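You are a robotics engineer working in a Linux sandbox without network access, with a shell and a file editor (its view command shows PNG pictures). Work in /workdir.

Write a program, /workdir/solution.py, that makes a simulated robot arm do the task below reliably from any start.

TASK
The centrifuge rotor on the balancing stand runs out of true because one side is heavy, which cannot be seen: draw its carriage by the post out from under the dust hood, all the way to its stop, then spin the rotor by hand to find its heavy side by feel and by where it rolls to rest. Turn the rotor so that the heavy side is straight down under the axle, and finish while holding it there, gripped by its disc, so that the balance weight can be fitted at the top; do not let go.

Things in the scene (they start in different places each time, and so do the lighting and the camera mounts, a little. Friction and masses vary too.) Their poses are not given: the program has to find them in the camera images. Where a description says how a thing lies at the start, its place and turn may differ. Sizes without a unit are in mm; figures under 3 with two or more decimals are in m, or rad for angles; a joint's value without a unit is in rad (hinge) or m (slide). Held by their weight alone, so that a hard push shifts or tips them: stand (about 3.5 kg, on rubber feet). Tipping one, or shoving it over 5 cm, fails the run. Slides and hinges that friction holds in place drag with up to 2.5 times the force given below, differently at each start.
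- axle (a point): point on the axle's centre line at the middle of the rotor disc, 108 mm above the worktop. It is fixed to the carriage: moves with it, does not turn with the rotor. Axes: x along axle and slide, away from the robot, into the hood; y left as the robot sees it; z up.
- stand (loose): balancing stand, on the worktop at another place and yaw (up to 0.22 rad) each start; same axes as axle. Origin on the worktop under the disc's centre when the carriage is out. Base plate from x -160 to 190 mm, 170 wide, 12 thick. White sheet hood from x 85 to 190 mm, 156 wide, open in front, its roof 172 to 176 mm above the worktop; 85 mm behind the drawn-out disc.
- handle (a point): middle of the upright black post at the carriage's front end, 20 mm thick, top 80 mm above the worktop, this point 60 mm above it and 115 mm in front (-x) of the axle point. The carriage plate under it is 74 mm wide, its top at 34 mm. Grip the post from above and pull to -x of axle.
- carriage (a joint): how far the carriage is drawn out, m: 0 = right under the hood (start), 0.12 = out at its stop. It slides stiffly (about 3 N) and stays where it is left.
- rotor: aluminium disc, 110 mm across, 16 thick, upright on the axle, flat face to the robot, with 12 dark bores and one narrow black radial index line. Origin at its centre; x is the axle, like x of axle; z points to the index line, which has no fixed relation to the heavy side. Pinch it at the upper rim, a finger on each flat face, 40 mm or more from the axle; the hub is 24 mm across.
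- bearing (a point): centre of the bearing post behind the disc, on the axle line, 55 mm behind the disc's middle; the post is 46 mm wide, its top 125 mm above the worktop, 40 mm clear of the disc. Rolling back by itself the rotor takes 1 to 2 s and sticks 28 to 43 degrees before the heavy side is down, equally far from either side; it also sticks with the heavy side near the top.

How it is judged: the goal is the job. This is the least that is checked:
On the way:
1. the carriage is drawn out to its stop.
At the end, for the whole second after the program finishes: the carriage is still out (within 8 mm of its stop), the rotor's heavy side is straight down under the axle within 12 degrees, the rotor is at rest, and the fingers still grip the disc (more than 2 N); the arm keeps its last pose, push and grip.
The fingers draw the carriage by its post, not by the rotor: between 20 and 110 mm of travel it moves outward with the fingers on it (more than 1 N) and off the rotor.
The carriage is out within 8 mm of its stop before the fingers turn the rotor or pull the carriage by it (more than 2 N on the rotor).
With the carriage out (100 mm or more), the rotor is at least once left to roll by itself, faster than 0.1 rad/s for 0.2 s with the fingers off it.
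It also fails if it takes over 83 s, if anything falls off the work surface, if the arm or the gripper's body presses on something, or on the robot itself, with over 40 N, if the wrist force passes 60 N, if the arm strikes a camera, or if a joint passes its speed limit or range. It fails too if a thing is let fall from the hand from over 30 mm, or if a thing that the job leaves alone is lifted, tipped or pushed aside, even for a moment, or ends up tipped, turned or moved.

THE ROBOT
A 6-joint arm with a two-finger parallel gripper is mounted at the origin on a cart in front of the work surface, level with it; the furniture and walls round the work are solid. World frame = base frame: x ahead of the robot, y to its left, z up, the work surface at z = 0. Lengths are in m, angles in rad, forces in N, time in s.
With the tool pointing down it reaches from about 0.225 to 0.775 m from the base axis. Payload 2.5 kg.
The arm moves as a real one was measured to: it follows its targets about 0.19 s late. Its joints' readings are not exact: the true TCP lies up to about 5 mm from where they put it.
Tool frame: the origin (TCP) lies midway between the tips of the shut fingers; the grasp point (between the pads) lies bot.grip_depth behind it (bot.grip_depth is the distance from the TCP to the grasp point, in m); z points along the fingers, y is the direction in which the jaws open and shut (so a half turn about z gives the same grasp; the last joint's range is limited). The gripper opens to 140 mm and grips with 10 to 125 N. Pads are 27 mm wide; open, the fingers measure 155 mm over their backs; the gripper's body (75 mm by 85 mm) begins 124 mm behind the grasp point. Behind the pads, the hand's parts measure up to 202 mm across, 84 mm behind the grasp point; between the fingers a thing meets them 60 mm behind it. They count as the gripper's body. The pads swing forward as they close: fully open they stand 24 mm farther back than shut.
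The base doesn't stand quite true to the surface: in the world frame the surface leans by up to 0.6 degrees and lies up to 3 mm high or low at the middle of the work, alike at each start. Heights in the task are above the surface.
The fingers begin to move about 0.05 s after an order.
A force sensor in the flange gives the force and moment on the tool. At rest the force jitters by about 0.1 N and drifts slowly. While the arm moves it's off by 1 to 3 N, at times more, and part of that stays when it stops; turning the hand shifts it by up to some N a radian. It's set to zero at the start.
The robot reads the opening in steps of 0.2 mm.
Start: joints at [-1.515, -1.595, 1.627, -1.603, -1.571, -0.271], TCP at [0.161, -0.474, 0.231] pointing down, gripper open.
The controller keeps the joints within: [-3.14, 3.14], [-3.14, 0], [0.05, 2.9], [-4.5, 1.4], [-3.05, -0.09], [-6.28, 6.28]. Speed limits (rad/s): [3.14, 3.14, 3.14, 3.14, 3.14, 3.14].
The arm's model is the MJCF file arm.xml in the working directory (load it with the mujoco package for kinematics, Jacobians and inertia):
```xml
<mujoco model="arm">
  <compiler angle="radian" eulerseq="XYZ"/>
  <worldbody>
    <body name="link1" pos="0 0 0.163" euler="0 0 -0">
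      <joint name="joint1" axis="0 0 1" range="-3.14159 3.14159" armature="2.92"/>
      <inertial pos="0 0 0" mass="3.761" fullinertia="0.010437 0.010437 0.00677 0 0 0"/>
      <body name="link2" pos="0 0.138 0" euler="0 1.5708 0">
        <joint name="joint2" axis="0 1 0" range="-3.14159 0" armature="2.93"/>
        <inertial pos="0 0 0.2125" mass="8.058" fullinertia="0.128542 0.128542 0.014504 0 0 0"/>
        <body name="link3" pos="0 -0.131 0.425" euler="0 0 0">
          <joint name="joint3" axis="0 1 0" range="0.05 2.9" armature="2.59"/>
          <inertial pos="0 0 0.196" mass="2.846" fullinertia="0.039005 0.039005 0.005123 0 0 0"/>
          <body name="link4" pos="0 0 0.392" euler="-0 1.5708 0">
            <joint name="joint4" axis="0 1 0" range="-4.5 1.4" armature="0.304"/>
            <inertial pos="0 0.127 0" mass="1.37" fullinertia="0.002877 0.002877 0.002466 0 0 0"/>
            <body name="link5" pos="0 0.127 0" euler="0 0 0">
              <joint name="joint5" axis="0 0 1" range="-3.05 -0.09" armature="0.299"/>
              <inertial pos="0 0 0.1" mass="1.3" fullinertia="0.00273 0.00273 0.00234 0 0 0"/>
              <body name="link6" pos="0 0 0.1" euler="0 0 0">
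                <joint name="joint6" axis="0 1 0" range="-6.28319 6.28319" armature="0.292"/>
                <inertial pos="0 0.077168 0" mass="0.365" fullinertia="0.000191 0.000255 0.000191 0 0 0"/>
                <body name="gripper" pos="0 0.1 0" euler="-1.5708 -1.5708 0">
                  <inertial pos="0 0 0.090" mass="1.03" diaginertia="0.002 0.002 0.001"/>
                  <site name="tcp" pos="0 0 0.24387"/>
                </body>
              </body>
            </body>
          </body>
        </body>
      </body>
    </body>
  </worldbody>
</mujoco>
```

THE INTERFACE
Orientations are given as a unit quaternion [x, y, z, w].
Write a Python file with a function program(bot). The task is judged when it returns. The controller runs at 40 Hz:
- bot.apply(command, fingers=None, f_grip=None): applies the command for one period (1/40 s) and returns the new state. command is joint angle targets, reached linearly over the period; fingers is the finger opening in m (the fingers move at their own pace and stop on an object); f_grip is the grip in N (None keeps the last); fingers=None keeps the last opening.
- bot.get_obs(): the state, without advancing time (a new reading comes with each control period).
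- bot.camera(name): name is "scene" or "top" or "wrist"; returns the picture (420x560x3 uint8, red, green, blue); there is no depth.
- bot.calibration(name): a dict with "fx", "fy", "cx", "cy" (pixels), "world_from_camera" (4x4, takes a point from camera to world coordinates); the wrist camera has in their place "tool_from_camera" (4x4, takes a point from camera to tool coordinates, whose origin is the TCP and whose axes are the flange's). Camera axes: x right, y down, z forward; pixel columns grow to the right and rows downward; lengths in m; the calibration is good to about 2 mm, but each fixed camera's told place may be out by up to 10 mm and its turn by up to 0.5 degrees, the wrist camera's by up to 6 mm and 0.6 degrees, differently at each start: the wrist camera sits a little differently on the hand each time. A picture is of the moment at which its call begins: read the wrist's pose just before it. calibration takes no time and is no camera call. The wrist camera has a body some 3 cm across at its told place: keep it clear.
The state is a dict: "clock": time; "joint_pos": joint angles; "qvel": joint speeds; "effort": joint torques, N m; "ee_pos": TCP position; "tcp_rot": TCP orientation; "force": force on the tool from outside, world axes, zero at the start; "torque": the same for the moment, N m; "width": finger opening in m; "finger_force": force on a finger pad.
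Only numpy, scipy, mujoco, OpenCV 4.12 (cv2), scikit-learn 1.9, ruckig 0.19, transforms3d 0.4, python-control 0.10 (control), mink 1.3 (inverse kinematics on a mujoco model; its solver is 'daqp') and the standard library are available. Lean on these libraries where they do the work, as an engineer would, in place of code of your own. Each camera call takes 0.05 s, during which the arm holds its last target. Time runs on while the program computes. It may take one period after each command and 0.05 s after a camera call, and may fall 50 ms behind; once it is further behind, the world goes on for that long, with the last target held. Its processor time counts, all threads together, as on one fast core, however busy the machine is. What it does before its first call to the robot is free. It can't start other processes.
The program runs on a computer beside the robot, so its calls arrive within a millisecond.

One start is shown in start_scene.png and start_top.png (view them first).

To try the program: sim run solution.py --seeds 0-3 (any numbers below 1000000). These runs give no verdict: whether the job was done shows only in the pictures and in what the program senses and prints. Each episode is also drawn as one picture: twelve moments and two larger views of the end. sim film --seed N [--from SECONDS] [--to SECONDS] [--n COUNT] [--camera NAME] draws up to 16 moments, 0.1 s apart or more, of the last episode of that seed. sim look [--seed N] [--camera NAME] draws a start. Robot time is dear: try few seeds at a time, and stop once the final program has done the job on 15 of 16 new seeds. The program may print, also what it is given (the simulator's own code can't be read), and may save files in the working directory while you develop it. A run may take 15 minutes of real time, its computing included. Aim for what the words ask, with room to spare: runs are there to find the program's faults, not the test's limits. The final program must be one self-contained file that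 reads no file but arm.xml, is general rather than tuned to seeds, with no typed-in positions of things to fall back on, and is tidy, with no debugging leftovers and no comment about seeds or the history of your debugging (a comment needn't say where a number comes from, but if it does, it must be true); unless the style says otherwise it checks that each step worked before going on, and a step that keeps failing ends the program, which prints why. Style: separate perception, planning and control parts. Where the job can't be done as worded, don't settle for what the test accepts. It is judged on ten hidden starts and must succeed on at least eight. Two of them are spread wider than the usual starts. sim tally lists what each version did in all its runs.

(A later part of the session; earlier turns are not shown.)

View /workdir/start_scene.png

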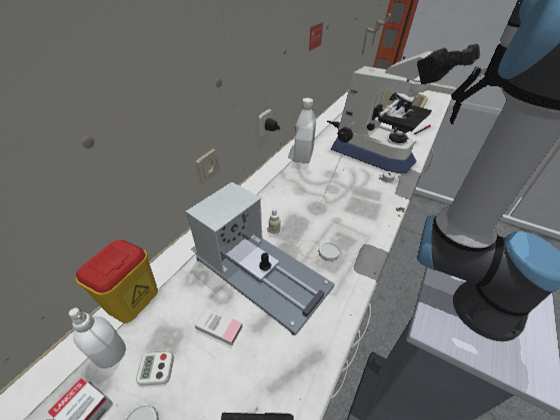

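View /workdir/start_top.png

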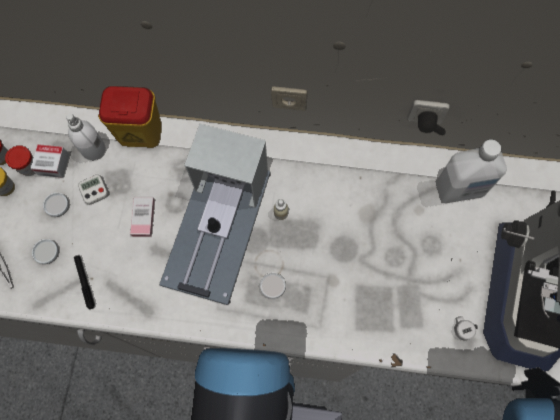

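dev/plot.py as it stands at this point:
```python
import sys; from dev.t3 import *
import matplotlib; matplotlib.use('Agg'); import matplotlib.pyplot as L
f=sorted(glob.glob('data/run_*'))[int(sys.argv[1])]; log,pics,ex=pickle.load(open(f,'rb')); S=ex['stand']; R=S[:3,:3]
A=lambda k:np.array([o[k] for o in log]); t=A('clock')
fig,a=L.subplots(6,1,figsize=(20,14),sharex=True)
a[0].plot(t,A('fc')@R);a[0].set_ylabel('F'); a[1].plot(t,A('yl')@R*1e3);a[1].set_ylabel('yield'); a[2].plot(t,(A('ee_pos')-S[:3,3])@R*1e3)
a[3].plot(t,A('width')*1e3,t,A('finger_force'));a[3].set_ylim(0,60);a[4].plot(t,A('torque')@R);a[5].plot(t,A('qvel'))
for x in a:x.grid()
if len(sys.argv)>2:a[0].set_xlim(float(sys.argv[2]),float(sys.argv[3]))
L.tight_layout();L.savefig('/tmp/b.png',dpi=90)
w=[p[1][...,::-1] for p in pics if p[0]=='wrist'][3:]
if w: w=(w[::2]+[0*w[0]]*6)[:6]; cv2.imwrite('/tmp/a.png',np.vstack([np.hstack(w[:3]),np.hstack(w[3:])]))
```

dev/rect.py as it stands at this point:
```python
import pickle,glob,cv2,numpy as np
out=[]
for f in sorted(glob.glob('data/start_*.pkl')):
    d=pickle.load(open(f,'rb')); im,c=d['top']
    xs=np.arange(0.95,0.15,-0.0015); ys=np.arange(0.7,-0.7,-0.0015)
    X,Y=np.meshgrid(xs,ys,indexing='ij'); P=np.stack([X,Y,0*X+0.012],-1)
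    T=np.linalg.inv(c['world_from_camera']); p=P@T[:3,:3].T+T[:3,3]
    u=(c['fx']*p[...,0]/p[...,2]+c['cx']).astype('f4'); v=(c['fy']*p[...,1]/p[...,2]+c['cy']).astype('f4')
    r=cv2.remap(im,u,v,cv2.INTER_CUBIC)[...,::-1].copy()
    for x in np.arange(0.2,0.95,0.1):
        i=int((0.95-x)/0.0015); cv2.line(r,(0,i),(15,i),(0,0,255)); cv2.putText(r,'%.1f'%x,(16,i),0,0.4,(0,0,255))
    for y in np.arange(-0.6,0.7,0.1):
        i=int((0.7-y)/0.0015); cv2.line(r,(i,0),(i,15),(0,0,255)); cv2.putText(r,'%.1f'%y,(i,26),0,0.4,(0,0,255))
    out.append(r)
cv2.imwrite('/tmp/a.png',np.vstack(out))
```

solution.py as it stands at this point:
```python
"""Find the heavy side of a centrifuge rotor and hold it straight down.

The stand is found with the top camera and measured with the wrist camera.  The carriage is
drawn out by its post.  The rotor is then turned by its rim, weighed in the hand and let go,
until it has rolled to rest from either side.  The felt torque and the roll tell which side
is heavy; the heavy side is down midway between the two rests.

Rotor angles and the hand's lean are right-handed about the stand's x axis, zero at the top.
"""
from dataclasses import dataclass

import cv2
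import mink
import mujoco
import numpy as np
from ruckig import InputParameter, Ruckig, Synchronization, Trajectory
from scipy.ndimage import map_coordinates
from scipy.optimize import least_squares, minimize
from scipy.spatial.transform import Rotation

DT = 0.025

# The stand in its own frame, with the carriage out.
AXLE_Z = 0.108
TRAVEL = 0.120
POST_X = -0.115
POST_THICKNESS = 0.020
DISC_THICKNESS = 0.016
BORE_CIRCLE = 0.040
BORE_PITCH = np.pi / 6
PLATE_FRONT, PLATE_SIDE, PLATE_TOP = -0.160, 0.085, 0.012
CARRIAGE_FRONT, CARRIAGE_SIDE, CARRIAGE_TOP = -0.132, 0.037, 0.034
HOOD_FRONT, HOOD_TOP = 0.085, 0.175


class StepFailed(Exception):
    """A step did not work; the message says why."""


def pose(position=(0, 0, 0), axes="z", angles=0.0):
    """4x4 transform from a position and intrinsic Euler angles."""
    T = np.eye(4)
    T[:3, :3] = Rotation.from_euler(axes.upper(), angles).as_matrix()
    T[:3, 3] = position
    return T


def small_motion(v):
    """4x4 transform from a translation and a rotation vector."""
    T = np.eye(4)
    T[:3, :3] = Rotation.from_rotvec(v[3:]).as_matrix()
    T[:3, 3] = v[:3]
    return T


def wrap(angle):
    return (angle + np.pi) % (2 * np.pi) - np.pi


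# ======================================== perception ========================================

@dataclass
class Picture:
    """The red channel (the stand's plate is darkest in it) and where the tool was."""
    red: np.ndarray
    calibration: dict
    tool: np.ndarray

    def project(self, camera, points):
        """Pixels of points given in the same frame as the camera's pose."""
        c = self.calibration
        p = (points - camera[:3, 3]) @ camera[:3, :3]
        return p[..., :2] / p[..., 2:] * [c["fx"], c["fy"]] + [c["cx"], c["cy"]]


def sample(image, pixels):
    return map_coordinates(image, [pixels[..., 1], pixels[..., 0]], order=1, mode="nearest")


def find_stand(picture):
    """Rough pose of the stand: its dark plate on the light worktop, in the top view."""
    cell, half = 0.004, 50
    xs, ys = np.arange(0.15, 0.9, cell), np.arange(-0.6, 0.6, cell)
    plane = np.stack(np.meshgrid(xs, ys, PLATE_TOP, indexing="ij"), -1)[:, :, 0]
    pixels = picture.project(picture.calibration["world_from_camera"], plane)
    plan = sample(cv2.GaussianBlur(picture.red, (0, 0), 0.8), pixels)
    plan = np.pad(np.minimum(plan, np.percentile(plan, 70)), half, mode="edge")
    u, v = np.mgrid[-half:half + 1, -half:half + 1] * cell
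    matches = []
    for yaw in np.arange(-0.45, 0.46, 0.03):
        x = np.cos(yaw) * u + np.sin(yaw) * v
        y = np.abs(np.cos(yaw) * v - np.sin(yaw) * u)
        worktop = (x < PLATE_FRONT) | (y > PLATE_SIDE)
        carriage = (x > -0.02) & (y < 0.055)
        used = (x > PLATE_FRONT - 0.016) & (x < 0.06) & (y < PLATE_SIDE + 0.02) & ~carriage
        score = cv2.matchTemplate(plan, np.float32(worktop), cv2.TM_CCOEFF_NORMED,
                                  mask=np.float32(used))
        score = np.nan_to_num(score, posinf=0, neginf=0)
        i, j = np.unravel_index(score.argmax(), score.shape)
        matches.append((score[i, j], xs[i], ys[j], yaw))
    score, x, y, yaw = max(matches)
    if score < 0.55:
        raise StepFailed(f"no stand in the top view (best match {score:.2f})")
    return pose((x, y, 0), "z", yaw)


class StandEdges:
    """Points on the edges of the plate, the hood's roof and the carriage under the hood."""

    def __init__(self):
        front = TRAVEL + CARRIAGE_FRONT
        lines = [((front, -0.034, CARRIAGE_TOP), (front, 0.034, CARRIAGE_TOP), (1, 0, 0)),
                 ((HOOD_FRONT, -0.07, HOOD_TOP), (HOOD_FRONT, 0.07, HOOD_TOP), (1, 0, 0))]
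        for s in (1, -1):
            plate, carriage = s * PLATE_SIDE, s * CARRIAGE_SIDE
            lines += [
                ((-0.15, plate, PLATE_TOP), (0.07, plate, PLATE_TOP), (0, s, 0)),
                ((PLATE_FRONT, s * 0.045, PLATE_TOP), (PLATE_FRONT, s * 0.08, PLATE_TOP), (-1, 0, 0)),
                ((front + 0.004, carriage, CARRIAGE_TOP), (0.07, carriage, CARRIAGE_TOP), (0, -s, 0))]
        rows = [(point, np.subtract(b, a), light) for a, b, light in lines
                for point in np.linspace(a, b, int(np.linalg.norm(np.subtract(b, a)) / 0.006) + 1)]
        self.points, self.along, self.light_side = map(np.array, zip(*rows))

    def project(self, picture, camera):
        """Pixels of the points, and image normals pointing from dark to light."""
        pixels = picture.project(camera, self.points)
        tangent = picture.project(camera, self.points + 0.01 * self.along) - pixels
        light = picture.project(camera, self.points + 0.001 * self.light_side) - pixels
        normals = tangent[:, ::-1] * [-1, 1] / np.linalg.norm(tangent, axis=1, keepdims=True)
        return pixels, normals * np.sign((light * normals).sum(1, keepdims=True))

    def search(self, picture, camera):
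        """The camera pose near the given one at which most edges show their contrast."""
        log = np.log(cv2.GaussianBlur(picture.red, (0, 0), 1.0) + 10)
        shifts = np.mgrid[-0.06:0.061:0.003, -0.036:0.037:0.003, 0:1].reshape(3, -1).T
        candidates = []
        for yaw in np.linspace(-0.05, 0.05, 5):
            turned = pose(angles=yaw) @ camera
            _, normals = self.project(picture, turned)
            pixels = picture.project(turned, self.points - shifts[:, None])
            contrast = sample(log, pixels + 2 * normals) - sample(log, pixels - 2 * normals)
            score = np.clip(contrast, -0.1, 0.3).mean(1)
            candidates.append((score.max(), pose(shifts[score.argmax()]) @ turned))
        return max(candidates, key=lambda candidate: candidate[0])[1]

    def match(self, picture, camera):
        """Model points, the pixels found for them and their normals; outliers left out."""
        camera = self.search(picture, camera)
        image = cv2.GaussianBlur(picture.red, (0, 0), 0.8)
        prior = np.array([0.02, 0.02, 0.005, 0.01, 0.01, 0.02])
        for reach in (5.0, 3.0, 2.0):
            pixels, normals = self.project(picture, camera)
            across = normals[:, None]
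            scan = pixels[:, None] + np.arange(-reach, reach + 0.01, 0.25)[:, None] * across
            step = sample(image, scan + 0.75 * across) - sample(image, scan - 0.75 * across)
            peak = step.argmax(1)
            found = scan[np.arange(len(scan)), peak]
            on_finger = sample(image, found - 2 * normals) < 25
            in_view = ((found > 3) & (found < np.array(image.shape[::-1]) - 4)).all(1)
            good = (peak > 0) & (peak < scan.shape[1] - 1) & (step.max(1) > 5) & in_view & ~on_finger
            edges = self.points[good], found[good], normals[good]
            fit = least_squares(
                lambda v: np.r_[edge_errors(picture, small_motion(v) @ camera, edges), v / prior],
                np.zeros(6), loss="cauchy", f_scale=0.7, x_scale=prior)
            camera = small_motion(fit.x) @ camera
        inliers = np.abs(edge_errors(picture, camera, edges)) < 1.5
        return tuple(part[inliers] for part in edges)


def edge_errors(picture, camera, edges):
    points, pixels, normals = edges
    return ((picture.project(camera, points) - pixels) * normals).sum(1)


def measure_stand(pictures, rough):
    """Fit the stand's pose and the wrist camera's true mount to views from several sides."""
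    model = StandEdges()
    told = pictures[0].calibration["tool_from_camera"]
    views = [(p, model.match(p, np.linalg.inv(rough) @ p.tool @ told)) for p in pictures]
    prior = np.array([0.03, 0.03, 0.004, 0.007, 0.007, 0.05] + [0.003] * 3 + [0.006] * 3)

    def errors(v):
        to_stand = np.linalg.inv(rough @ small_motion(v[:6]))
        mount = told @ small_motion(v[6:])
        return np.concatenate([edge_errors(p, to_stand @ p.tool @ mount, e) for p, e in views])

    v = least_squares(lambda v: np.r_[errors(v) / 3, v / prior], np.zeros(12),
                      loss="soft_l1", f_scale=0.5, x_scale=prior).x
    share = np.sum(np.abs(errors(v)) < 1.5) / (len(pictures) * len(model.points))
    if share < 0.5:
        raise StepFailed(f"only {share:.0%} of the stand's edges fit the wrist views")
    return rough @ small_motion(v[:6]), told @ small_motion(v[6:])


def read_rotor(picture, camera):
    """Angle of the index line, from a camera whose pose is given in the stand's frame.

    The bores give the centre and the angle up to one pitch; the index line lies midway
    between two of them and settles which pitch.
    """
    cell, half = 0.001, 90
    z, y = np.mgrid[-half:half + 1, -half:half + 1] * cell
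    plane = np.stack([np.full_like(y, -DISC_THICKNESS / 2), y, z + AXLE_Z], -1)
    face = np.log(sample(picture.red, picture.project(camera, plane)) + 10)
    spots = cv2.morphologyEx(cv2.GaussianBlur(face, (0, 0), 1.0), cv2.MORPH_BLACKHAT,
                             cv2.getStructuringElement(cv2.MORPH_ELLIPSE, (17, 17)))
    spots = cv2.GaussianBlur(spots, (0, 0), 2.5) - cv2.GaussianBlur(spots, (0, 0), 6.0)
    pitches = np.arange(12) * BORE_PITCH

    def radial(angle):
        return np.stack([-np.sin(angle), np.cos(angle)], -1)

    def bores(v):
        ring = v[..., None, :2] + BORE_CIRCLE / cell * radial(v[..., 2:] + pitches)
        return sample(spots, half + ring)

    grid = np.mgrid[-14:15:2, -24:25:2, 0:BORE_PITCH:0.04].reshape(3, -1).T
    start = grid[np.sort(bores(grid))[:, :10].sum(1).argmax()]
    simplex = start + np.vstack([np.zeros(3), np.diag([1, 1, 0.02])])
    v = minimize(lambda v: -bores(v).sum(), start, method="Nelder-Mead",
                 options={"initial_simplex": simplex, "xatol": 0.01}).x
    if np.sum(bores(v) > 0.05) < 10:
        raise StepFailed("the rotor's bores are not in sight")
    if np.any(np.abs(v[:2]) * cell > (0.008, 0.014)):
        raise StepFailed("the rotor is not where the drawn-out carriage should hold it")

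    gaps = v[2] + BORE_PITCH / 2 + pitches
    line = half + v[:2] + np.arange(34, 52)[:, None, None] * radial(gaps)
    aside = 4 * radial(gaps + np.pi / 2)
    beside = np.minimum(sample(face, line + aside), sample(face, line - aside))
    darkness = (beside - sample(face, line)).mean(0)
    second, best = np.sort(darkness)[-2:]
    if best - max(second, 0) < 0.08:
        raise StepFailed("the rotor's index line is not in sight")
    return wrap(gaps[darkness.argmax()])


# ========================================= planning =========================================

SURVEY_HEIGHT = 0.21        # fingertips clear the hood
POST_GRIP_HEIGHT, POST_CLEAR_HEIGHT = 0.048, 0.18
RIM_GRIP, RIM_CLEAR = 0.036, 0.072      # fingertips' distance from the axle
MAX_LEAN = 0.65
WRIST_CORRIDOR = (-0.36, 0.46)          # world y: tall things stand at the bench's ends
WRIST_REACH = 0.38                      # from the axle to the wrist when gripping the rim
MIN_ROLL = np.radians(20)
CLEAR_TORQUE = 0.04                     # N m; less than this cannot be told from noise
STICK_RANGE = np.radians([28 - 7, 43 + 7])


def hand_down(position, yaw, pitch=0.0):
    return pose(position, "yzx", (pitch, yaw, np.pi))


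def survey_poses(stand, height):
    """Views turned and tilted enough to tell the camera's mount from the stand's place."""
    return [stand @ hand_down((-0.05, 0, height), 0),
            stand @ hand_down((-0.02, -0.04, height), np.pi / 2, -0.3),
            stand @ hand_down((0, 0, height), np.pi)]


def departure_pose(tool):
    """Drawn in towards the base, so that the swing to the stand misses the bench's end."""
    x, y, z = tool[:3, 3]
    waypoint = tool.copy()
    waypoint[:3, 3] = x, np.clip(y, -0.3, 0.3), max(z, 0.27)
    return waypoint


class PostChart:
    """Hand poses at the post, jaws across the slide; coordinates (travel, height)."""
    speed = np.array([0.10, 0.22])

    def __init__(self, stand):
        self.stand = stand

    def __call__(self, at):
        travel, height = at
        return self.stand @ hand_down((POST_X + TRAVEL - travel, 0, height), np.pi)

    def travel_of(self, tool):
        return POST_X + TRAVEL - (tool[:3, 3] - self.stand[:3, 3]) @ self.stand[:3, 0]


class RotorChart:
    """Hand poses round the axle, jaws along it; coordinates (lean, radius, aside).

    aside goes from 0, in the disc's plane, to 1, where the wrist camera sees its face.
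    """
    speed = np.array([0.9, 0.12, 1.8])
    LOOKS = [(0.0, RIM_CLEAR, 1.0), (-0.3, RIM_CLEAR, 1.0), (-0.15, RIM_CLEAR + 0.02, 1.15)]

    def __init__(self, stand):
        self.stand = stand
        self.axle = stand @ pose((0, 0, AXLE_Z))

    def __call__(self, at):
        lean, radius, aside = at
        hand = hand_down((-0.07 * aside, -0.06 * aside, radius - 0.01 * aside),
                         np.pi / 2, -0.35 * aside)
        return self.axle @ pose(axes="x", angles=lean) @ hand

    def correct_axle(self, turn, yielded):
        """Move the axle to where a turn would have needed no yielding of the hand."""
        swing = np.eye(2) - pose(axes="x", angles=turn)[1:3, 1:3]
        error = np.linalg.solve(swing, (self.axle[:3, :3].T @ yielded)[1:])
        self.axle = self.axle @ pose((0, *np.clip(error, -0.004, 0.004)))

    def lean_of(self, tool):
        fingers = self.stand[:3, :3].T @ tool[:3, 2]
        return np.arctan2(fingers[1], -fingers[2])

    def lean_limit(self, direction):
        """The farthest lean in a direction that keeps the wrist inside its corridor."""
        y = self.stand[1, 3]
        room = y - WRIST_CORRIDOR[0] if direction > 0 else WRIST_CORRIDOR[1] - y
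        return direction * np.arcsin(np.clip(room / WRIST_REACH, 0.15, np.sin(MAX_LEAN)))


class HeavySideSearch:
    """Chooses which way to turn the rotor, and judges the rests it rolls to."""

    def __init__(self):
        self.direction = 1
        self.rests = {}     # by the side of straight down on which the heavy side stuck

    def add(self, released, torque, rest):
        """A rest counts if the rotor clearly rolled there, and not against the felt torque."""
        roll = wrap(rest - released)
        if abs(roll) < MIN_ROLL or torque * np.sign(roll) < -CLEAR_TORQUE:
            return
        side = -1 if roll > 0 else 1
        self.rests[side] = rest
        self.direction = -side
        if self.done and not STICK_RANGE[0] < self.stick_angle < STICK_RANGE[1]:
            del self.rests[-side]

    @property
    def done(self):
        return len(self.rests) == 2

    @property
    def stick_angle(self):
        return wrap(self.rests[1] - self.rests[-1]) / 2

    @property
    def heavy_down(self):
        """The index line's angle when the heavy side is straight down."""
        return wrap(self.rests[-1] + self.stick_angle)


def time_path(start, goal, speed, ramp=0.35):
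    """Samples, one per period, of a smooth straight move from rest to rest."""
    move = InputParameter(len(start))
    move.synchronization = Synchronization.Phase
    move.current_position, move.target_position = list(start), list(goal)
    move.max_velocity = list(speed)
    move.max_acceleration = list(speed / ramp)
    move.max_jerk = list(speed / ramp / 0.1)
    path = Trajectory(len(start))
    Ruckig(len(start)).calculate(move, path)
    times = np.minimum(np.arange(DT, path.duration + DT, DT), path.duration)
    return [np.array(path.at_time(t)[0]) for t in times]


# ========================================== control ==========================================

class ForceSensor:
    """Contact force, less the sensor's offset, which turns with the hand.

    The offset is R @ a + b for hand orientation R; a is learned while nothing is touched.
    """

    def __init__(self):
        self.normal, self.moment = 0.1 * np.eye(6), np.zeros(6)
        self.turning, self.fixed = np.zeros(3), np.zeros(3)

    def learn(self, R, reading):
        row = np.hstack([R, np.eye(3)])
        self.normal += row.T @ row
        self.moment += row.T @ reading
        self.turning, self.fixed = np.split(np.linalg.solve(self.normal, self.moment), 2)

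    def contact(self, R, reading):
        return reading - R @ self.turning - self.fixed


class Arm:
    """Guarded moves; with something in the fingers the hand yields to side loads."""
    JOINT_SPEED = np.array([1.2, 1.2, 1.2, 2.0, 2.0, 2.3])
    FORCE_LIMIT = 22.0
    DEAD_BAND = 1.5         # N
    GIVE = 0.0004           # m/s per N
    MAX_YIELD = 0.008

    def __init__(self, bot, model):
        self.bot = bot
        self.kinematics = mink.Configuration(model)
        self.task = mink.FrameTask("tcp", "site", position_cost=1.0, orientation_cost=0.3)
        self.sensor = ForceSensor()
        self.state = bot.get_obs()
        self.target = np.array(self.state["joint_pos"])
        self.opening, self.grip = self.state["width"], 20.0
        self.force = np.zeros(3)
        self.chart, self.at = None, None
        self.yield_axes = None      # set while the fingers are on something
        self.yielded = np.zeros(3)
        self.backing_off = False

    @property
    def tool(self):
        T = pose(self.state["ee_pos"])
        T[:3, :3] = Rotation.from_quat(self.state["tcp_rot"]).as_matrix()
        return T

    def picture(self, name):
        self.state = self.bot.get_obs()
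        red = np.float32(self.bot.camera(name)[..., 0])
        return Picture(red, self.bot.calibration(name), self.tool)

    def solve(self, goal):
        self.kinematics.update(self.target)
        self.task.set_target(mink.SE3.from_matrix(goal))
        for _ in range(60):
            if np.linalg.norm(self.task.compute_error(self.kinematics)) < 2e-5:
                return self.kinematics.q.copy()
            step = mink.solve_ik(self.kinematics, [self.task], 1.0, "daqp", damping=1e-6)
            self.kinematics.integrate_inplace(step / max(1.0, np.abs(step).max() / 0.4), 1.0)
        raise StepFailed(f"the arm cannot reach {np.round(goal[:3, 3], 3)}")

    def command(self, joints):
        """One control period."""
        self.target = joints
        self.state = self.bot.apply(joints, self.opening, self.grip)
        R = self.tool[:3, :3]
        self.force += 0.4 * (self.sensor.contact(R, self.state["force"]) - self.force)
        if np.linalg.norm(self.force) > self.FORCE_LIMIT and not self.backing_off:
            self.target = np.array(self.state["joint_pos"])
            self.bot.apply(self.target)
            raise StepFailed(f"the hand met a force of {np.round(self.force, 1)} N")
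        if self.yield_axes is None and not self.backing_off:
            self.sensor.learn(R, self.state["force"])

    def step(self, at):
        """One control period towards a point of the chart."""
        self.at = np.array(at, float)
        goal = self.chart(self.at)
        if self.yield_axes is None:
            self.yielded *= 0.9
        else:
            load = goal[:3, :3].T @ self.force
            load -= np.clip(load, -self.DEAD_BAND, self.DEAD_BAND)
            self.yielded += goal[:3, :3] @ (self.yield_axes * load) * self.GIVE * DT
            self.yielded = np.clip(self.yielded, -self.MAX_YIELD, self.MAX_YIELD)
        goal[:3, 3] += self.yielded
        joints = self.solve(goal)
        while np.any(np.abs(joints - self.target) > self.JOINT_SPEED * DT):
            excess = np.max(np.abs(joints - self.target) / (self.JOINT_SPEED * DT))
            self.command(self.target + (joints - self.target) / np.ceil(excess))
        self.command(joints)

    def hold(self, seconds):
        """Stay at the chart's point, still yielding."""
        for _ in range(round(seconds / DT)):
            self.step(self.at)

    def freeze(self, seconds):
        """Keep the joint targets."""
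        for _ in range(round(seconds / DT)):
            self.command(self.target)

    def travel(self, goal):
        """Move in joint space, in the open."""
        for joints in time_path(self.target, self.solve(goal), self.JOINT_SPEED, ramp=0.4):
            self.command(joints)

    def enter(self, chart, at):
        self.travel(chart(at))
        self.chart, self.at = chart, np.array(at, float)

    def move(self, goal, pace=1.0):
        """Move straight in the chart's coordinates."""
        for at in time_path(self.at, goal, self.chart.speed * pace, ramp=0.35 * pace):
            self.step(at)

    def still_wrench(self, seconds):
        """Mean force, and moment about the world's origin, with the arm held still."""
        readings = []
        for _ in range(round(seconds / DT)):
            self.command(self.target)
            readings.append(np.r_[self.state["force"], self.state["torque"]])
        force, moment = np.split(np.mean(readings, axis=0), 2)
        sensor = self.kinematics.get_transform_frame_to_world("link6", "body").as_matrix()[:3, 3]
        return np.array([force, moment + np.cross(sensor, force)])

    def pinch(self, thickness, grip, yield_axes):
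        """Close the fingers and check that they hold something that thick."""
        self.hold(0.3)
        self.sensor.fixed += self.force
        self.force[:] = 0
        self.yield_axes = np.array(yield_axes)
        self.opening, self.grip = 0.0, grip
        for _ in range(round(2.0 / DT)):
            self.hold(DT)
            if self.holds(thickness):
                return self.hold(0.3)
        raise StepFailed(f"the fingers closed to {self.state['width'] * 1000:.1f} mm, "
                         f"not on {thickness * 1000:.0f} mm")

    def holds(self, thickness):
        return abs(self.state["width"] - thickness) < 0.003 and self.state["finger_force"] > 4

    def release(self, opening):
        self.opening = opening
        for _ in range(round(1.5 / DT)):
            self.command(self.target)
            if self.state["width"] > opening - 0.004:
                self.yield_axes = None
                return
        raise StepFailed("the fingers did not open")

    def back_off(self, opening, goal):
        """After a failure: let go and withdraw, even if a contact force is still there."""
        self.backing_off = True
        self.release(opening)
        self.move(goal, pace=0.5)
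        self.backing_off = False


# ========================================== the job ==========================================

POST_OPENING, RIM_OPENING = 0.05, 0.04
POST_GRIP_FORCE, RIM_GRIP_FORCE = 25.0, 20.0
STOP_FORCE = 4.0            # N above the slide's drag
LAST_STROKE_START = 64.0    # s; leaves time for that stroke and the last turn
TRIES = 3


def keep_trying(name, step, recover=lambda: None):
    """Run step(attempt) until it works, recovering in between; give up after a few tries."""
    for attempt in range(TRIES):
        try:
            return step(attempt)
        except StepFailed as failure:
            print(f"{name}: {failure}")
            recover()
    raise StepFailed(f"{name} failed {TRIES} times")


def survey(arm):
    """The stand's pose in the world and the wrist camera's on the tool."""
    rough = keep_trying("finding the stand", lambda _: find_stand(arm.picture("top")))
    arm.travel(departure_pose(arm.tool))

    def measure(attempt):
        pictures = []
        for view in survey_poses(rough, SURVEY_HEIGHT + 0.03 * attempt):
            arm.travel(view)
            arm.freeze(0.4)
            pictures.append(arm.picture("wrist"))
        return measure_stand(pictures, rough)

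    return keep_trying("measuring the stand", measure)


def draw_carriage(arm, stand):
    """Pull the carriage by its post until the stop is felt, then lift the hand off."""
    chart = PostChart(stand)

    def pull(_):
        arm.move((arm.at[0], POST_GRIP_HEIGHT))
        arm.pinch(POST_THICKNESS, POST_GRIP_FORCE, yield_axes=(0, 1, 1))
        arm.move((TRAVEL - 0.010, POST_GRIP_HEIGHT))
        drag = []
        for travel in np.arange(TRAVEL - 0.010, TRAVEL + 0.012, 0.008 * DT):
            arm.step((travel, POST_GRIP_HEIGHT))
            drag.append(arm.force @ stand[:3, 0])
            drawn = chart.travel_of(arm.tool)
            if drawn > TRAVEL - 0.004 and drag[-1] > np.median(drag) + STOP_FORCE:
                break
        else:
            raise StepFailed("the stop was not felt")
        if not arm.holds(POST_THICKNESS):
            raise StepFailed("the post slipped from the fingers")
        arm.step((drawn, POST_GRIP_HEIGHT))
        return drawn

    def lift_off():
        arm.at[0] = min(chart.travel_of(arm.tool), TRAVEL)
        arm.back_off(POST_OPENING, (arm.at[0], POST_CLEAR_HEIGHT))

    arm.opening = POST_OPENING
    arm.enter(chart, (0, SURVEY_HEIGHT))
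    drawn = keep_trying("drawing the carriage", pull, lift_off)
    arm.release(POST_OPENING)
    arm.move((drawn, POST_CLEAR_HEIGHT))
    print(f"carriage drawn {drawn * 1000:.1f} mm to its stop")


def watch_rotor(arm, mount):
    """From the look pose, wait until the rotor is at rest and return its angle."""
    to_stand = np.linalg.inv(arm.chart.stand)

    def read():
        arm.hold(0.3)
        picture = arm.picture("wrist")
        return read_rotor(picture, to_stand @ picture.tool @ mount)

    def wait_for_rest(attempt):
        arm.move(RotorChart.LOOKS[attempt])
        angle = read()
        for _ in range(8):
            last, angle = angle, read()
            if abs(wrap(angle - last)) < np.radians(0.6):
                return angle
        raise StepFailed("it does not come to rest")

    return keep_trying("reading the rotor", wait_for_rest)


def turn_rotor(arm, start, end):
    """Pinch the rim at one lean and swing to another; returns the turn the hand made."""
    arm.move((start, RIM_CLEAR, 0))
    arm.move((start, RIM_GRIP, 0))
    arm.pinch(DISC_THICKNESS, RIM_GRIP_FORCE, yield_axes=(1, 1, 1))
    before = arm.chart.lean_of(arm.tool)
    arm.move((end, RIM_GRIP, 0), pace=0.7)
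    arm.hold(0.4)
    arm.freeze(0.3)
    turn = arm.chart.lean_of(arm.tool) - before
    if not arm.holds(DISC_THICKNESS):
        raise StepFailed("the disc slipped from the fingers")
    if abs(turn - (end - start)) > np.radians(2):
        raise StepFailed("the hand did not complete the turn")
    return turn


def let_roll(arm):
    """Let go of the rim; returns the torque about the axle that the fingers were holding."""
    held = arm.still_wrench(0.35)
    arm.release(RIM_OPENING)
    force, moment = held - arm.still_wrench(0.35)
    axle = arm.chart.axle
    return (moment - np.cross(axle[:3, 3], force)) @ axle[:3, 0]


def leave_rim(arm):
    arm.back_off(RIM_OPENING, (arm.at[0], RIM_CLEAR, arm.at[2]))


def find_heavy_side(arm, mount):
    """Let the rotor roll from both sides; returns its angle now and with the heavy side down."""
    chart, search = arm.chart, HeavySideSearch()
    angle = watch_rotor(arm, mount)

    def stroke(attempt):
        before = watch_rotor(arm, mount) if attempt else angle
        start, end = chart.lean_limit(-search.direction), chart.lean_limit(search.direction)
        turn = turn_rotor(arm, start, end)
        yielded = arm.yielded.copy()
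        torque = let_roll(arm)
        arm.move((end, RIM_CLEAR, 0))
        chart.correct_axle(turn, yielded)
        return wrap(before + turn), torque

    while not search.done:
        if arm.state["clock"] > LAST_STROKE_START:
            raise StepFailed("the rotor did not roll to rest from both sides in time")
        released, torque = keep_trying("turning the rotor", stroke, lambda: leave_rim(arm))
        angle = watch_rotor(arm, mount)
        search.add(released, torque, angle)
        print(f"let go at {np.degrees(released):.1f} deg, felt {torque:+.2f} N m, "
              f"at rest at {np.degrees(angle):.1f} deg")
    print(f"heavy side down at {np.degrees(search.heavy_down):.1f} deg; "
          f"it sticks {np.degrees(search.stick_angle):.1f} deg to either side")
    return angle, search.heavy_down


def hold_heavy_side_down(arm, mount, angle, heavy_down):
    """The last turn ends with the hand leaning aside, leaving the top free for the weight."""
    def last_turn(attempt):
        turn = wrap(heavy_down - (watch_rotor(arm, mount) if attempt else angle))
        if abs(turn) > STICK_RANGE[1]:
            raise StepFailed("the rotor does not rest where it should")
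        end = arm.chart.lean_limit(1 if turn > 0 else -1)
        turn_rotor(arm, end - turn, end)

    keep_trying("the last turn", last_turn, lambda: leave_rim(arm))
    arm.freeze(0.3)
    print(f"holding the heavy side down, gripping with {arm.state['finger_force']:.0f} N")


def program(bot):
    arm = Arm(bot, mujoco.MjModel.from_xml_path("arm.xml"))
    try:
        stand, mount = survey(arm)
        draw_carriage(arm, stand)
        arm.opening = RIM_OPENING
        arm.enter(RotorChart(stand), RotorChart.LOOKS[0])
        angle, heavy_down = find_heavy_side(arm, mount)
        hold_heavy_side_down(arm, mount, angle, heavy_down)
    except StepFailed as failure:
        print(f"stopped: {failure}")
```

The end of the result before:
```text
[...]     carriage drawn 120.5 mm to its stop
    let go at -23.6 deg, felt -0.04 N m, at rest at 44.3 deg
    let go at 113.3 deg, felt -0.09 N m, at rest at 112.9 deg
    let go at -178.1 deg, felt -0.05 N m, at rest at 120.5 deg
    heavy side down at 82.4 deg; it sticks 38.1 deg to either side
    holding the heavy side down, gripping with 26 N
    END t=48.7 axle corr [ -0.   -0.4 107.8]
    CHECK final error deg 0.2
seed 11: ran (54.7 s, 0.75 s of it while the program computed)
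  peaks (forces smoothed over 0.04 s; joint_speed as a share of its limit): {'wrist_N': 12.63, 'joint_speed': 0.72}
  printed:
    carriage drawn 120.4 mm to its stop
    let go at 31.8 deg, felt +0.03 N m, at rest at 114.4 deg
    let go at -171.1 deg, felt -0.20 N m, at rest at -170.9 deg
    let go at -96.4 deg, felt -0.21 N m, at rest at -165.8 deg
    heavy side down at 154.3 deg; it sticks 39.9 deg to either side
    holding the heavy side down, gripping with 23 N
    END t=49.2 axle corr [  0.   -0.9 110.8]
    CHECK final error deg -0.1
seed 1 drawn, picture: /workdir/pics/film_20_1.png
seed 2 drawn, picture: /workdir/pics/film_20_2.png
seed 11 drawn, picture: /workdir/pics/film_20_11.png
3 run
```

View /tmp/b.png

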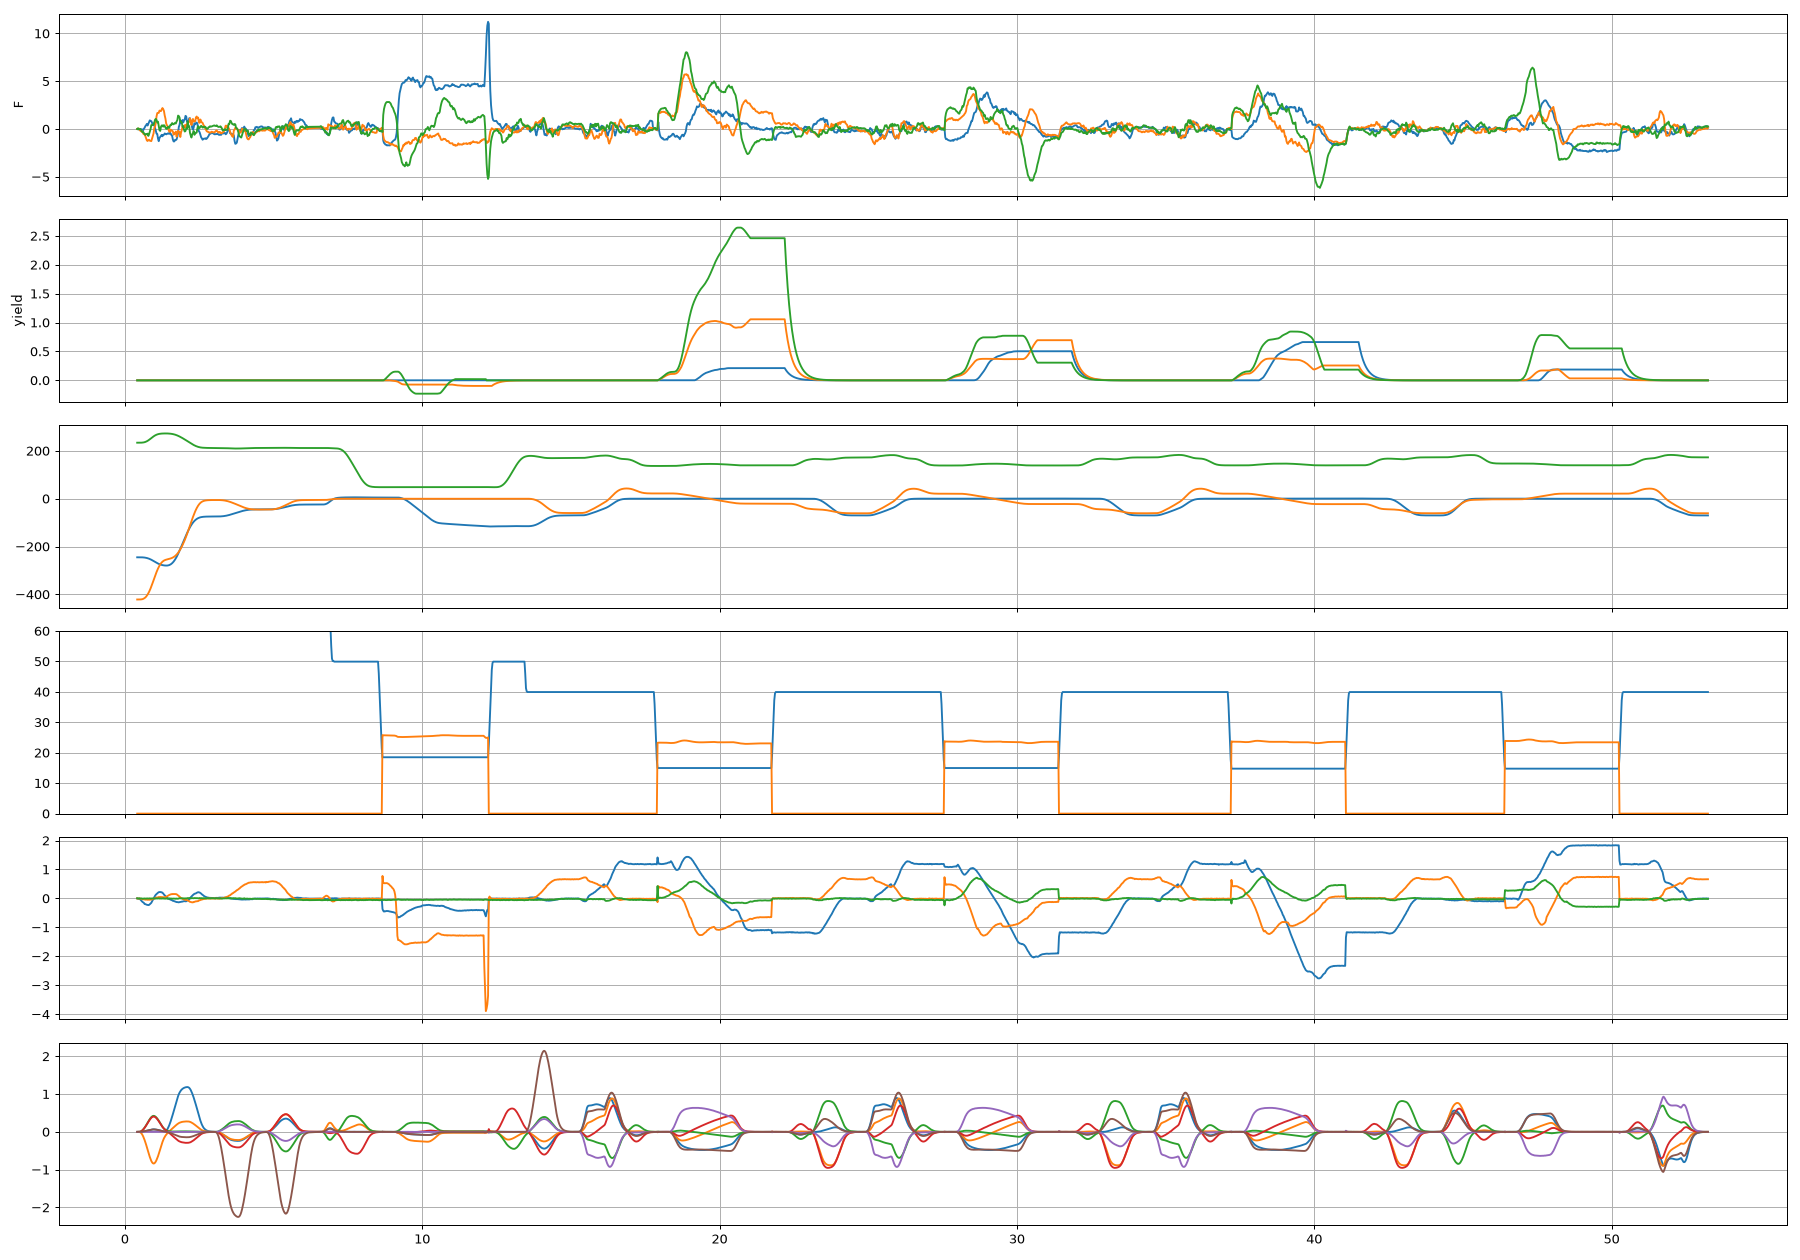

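```bash
cd /workdir; cat > /tmp/ed.py <<'E'
s=open('solution.py').read()
def rep(a,b):
    global s
    assert s.count(a)==1,a
    s=s.replace(a,b)
rep("from dataclasses import dataclass\n","from collections import deque\nfrom dataclasses import dataclass\n")
rep("CLEAR_TORQUE = 0.04 ","CLEAR_TORQUE = 0.12 ")
rep("MIN_ROLL = np.radians(20)","MIN_ROLL = np.radians(15)")
rep("RIM_GRIP, RIM_CLEAR = 0.036, 0.072","RIM_GRIP, RIM_CLEAR = 0.040, 0.072")
rep('''    JOINT_SPEED = np.array([1.2, 1.2, 1.2, 2.0, 2.0, 2.3])
''','''    TRAVEL_SPEED = np.array([1.2, 1.2, 1.2, 2.0, 2.0, 2.3])
    MAX_JOINT_STEP = 2.0 * DT
''')
rep("self.solve(goal), self.JOINT_SPEED, ramp=0.4)","self.solve(goal), self.TRAVEL_SPEED, ramp=0.4)")
rep('''        while np.any(np.abs(joints - self.target) > self.JOINT_SPEED * DT):
            excess = np.max(np.abs(joints - self.target) / (self.JOINT_SPEED * DT))
            self.command(self.target + (joints - self.target) / np.ceil(excess))
        self.command(joints)
''','''        periods = int(np.abs(joints - self.target).max() / self.MAX_JOINT_STEP) + 1
        for between in np.linspace(self.target, joints, periods + 1)[1:]:
            self.command(between)
''')
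rep('''        self.chart, self.at = None, None
''','''        self.chart, self.at = None, None
        self.trail = deque(maxlen=10)   # the arm lags; it has got to about the oldest of these
''')
rep('''        self.yield_axes = None      # set''','''        self.yield_axes = None          # set''')
rep('''        self.at = np.array(at, float)
        goal = self.chart(self.at)
''','''        self.at = np.array(at, float)
        self.trail.append(self.at)
        goal = self.chart(self.at)
''')
rep('''        self.chart, self.at = chart, np.array(at, float)
''','''        self.chart, self.at = chart, np.array(at, float)
        self.trail.extend([self.at] * self.trail.maxlen)
''')
rep('''    def back_off(self, opening, goal):
        """After a failure: let go and withdraw, even if a contact force is still there."""
        self.backing_off = True
        self.release(opening)
        self.move(goal, pace=0.5)
''','''    def back_off(self, opening, clearance):
        """After a failure: let go and withdraw, even if a contact force is still there.

        In both charts the second coordinate is the one that leads out along the fingers.
        """
        self.backing_off = True
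        self.release(opening)
        self.at = self.trail[0]
        self.move((self.at[0], clearance, *self.at[2:]), pace=0.5)
''')
rep('''    def lift_off():
        arm.at[0] = min(chart.travel_of(arm.tool), TRAVEL)
        arm.back_off(POST_OPENING, (arm.at[0], POST_CLEAR_HEIGHT))

''','')
rep('''keep_trying("drawing the carriage", pull, lift_off)''','''keep_trying("drawing the carriage", pull,
                        lambda: arm.back_off(POST_OPENING, POST_CLEAR_HEIGHT))''')
rep('''        arm.move((arm.at[0], POST_GRIP_HEIGHT))
''','''        travel = min(arm.at[0], TRAVEL)
        arm.move((travel, arm.at[1]))
        arm.move((travel, POST_GRIP_HEIGHT))
''')
rep("arm.back_off(RIM_OPENING, (arm.at[0], RIM_CLEAR, arm.at[2]))","arm.back_off(RIM_OPENING, RIM_CLEAR)")
open('solution.py','w').write(s)
E
python /tmp/ed.py
cat > dev/margins.py <<'E'
import sys,re,types; from dev.t3 import *
src=open('solution.py').read().replace("    second, best = np.sort(darkness)[-2:]\n","    second, best = np.sort(darkness)[-2:]; M.append((np.sort(bores(v))[2],best,second,v[0],v[1]))\n").replace("    if share < 0.5:","    SH.append(share)\n    if share < 0.5:").replace("    if score < 0.55:","    SC.append(score)\n    if score < 0.55:")
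m=types.ModuleType('m'); sys.modules['m']=m; m.M=[];m.SH=[];m.SC=[]; exec(src,m.__dict__)
for f in sorted(glob.glob('data/run_*')):
    log,pics,ex=pickle.load(open(f,'rb')); m.M.clear(); ps=[P(p) for p in pics]
    m.measure_stand(ps[1:4],m.find_stand(ps[0])); d=0
    for p in ps[4:]:
        C=np.linalg.inv(ex['stand'])@p.tool@ex['mount']; a=m.read_rotor(p,C)
        q=Picture(np.clip(p.red*.4+np.random.randn(420,560)*3,0,255).astype('f4'),p.calibration,p.tool); d=max(d,abs(wrap(m.read_rotor(q,C@pose((.002,.002,0)))-a))); m.M.pop()
    M=np.array(m.M); print('top %.2f share %.2f bore %.2f line %.2f second %.2f'%(m.SC[-1],m.SH[-1],M[:,0].min(),M[:,1].min(),M[:,2].max()),'off',M[:,3:].min(0),M[:,3:].max(0),'dim+noise err %.2f'%np.degrees(d),ex['stand'][:2,3])
E
dev/py dev/margins.py
mkdir -p /tmp/looks; for s in $(seq 100 147); do p=$(sim look --seed $s --camera top | sed 's/picture: //'); mv $p /tmp/looks/$s.png; done
cat > dev/t5.py <<'E'
from dev.t3 import *
c=pickle.load(open(sorted(glob.glob('data/start_*'))[3],'rb'))['top'][1]; out=[];R=[]
for f in sorted(glob.glob('/tmp/looks/*')):
    im=cv2.imread(f); p=Picture(np.float32(im[...,2]),c,np.eye(4)); S=find_stand(p); R.append([*S[:2,3],np.arctan2(S[1,0],S[0,0])])
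    for u in p.project(np.linalg.inv(S)@c['world_from_camera'],StandEdges().points): cv2.circle(im,tuple(int(round(x)) for x in u),0,(0,0,255))
    x,y=p.project(c['world_from_camera'],S[:3,3]).astype(int); out.append(np.pad(im,((150,150),(150,150),(0,0)))[y+30:y+260,x+60:x+240])
print(np.min(R,0),np.max(R,0))
cv2.imwrite('/tmp/a.png',np.vstack([np.hstack(out[i:i+12]) for i in range(0,48,12)]))
E
dev/py dev/t5.py
```

View /tmp/a.png

```text
top 0.88 share 0.98 bore 0.36 line 0.32 second -0.02 off [-0.52  1.5 ] [-0.4  2.3] dim+noise err 0.68 [0.53 0.05]
top 0.85 share 0.95 bore 0.29 line 0.27 second -0.03 off [-1.63 -0.98] [-1.12  0.95] dim+noise err 0.28 [ 0.45 -0.16]
top 0.95 share 0.98 bore 0.16 line 0.28 second -0.03 off [-0.78  0.34] [-0.5   1.95] dim+noise err 0.40 [0.47 0.22]
top 0.76 share 0.80 bore 0.32 line 0.29 second -0.03 off [-0.74  0.38] [-0.5  1.5] dim+noise err 0.38 [ 0.49 -0.11]
[ 0.42 -0.22 -0.24] [0.55 0.22 0.27]
```

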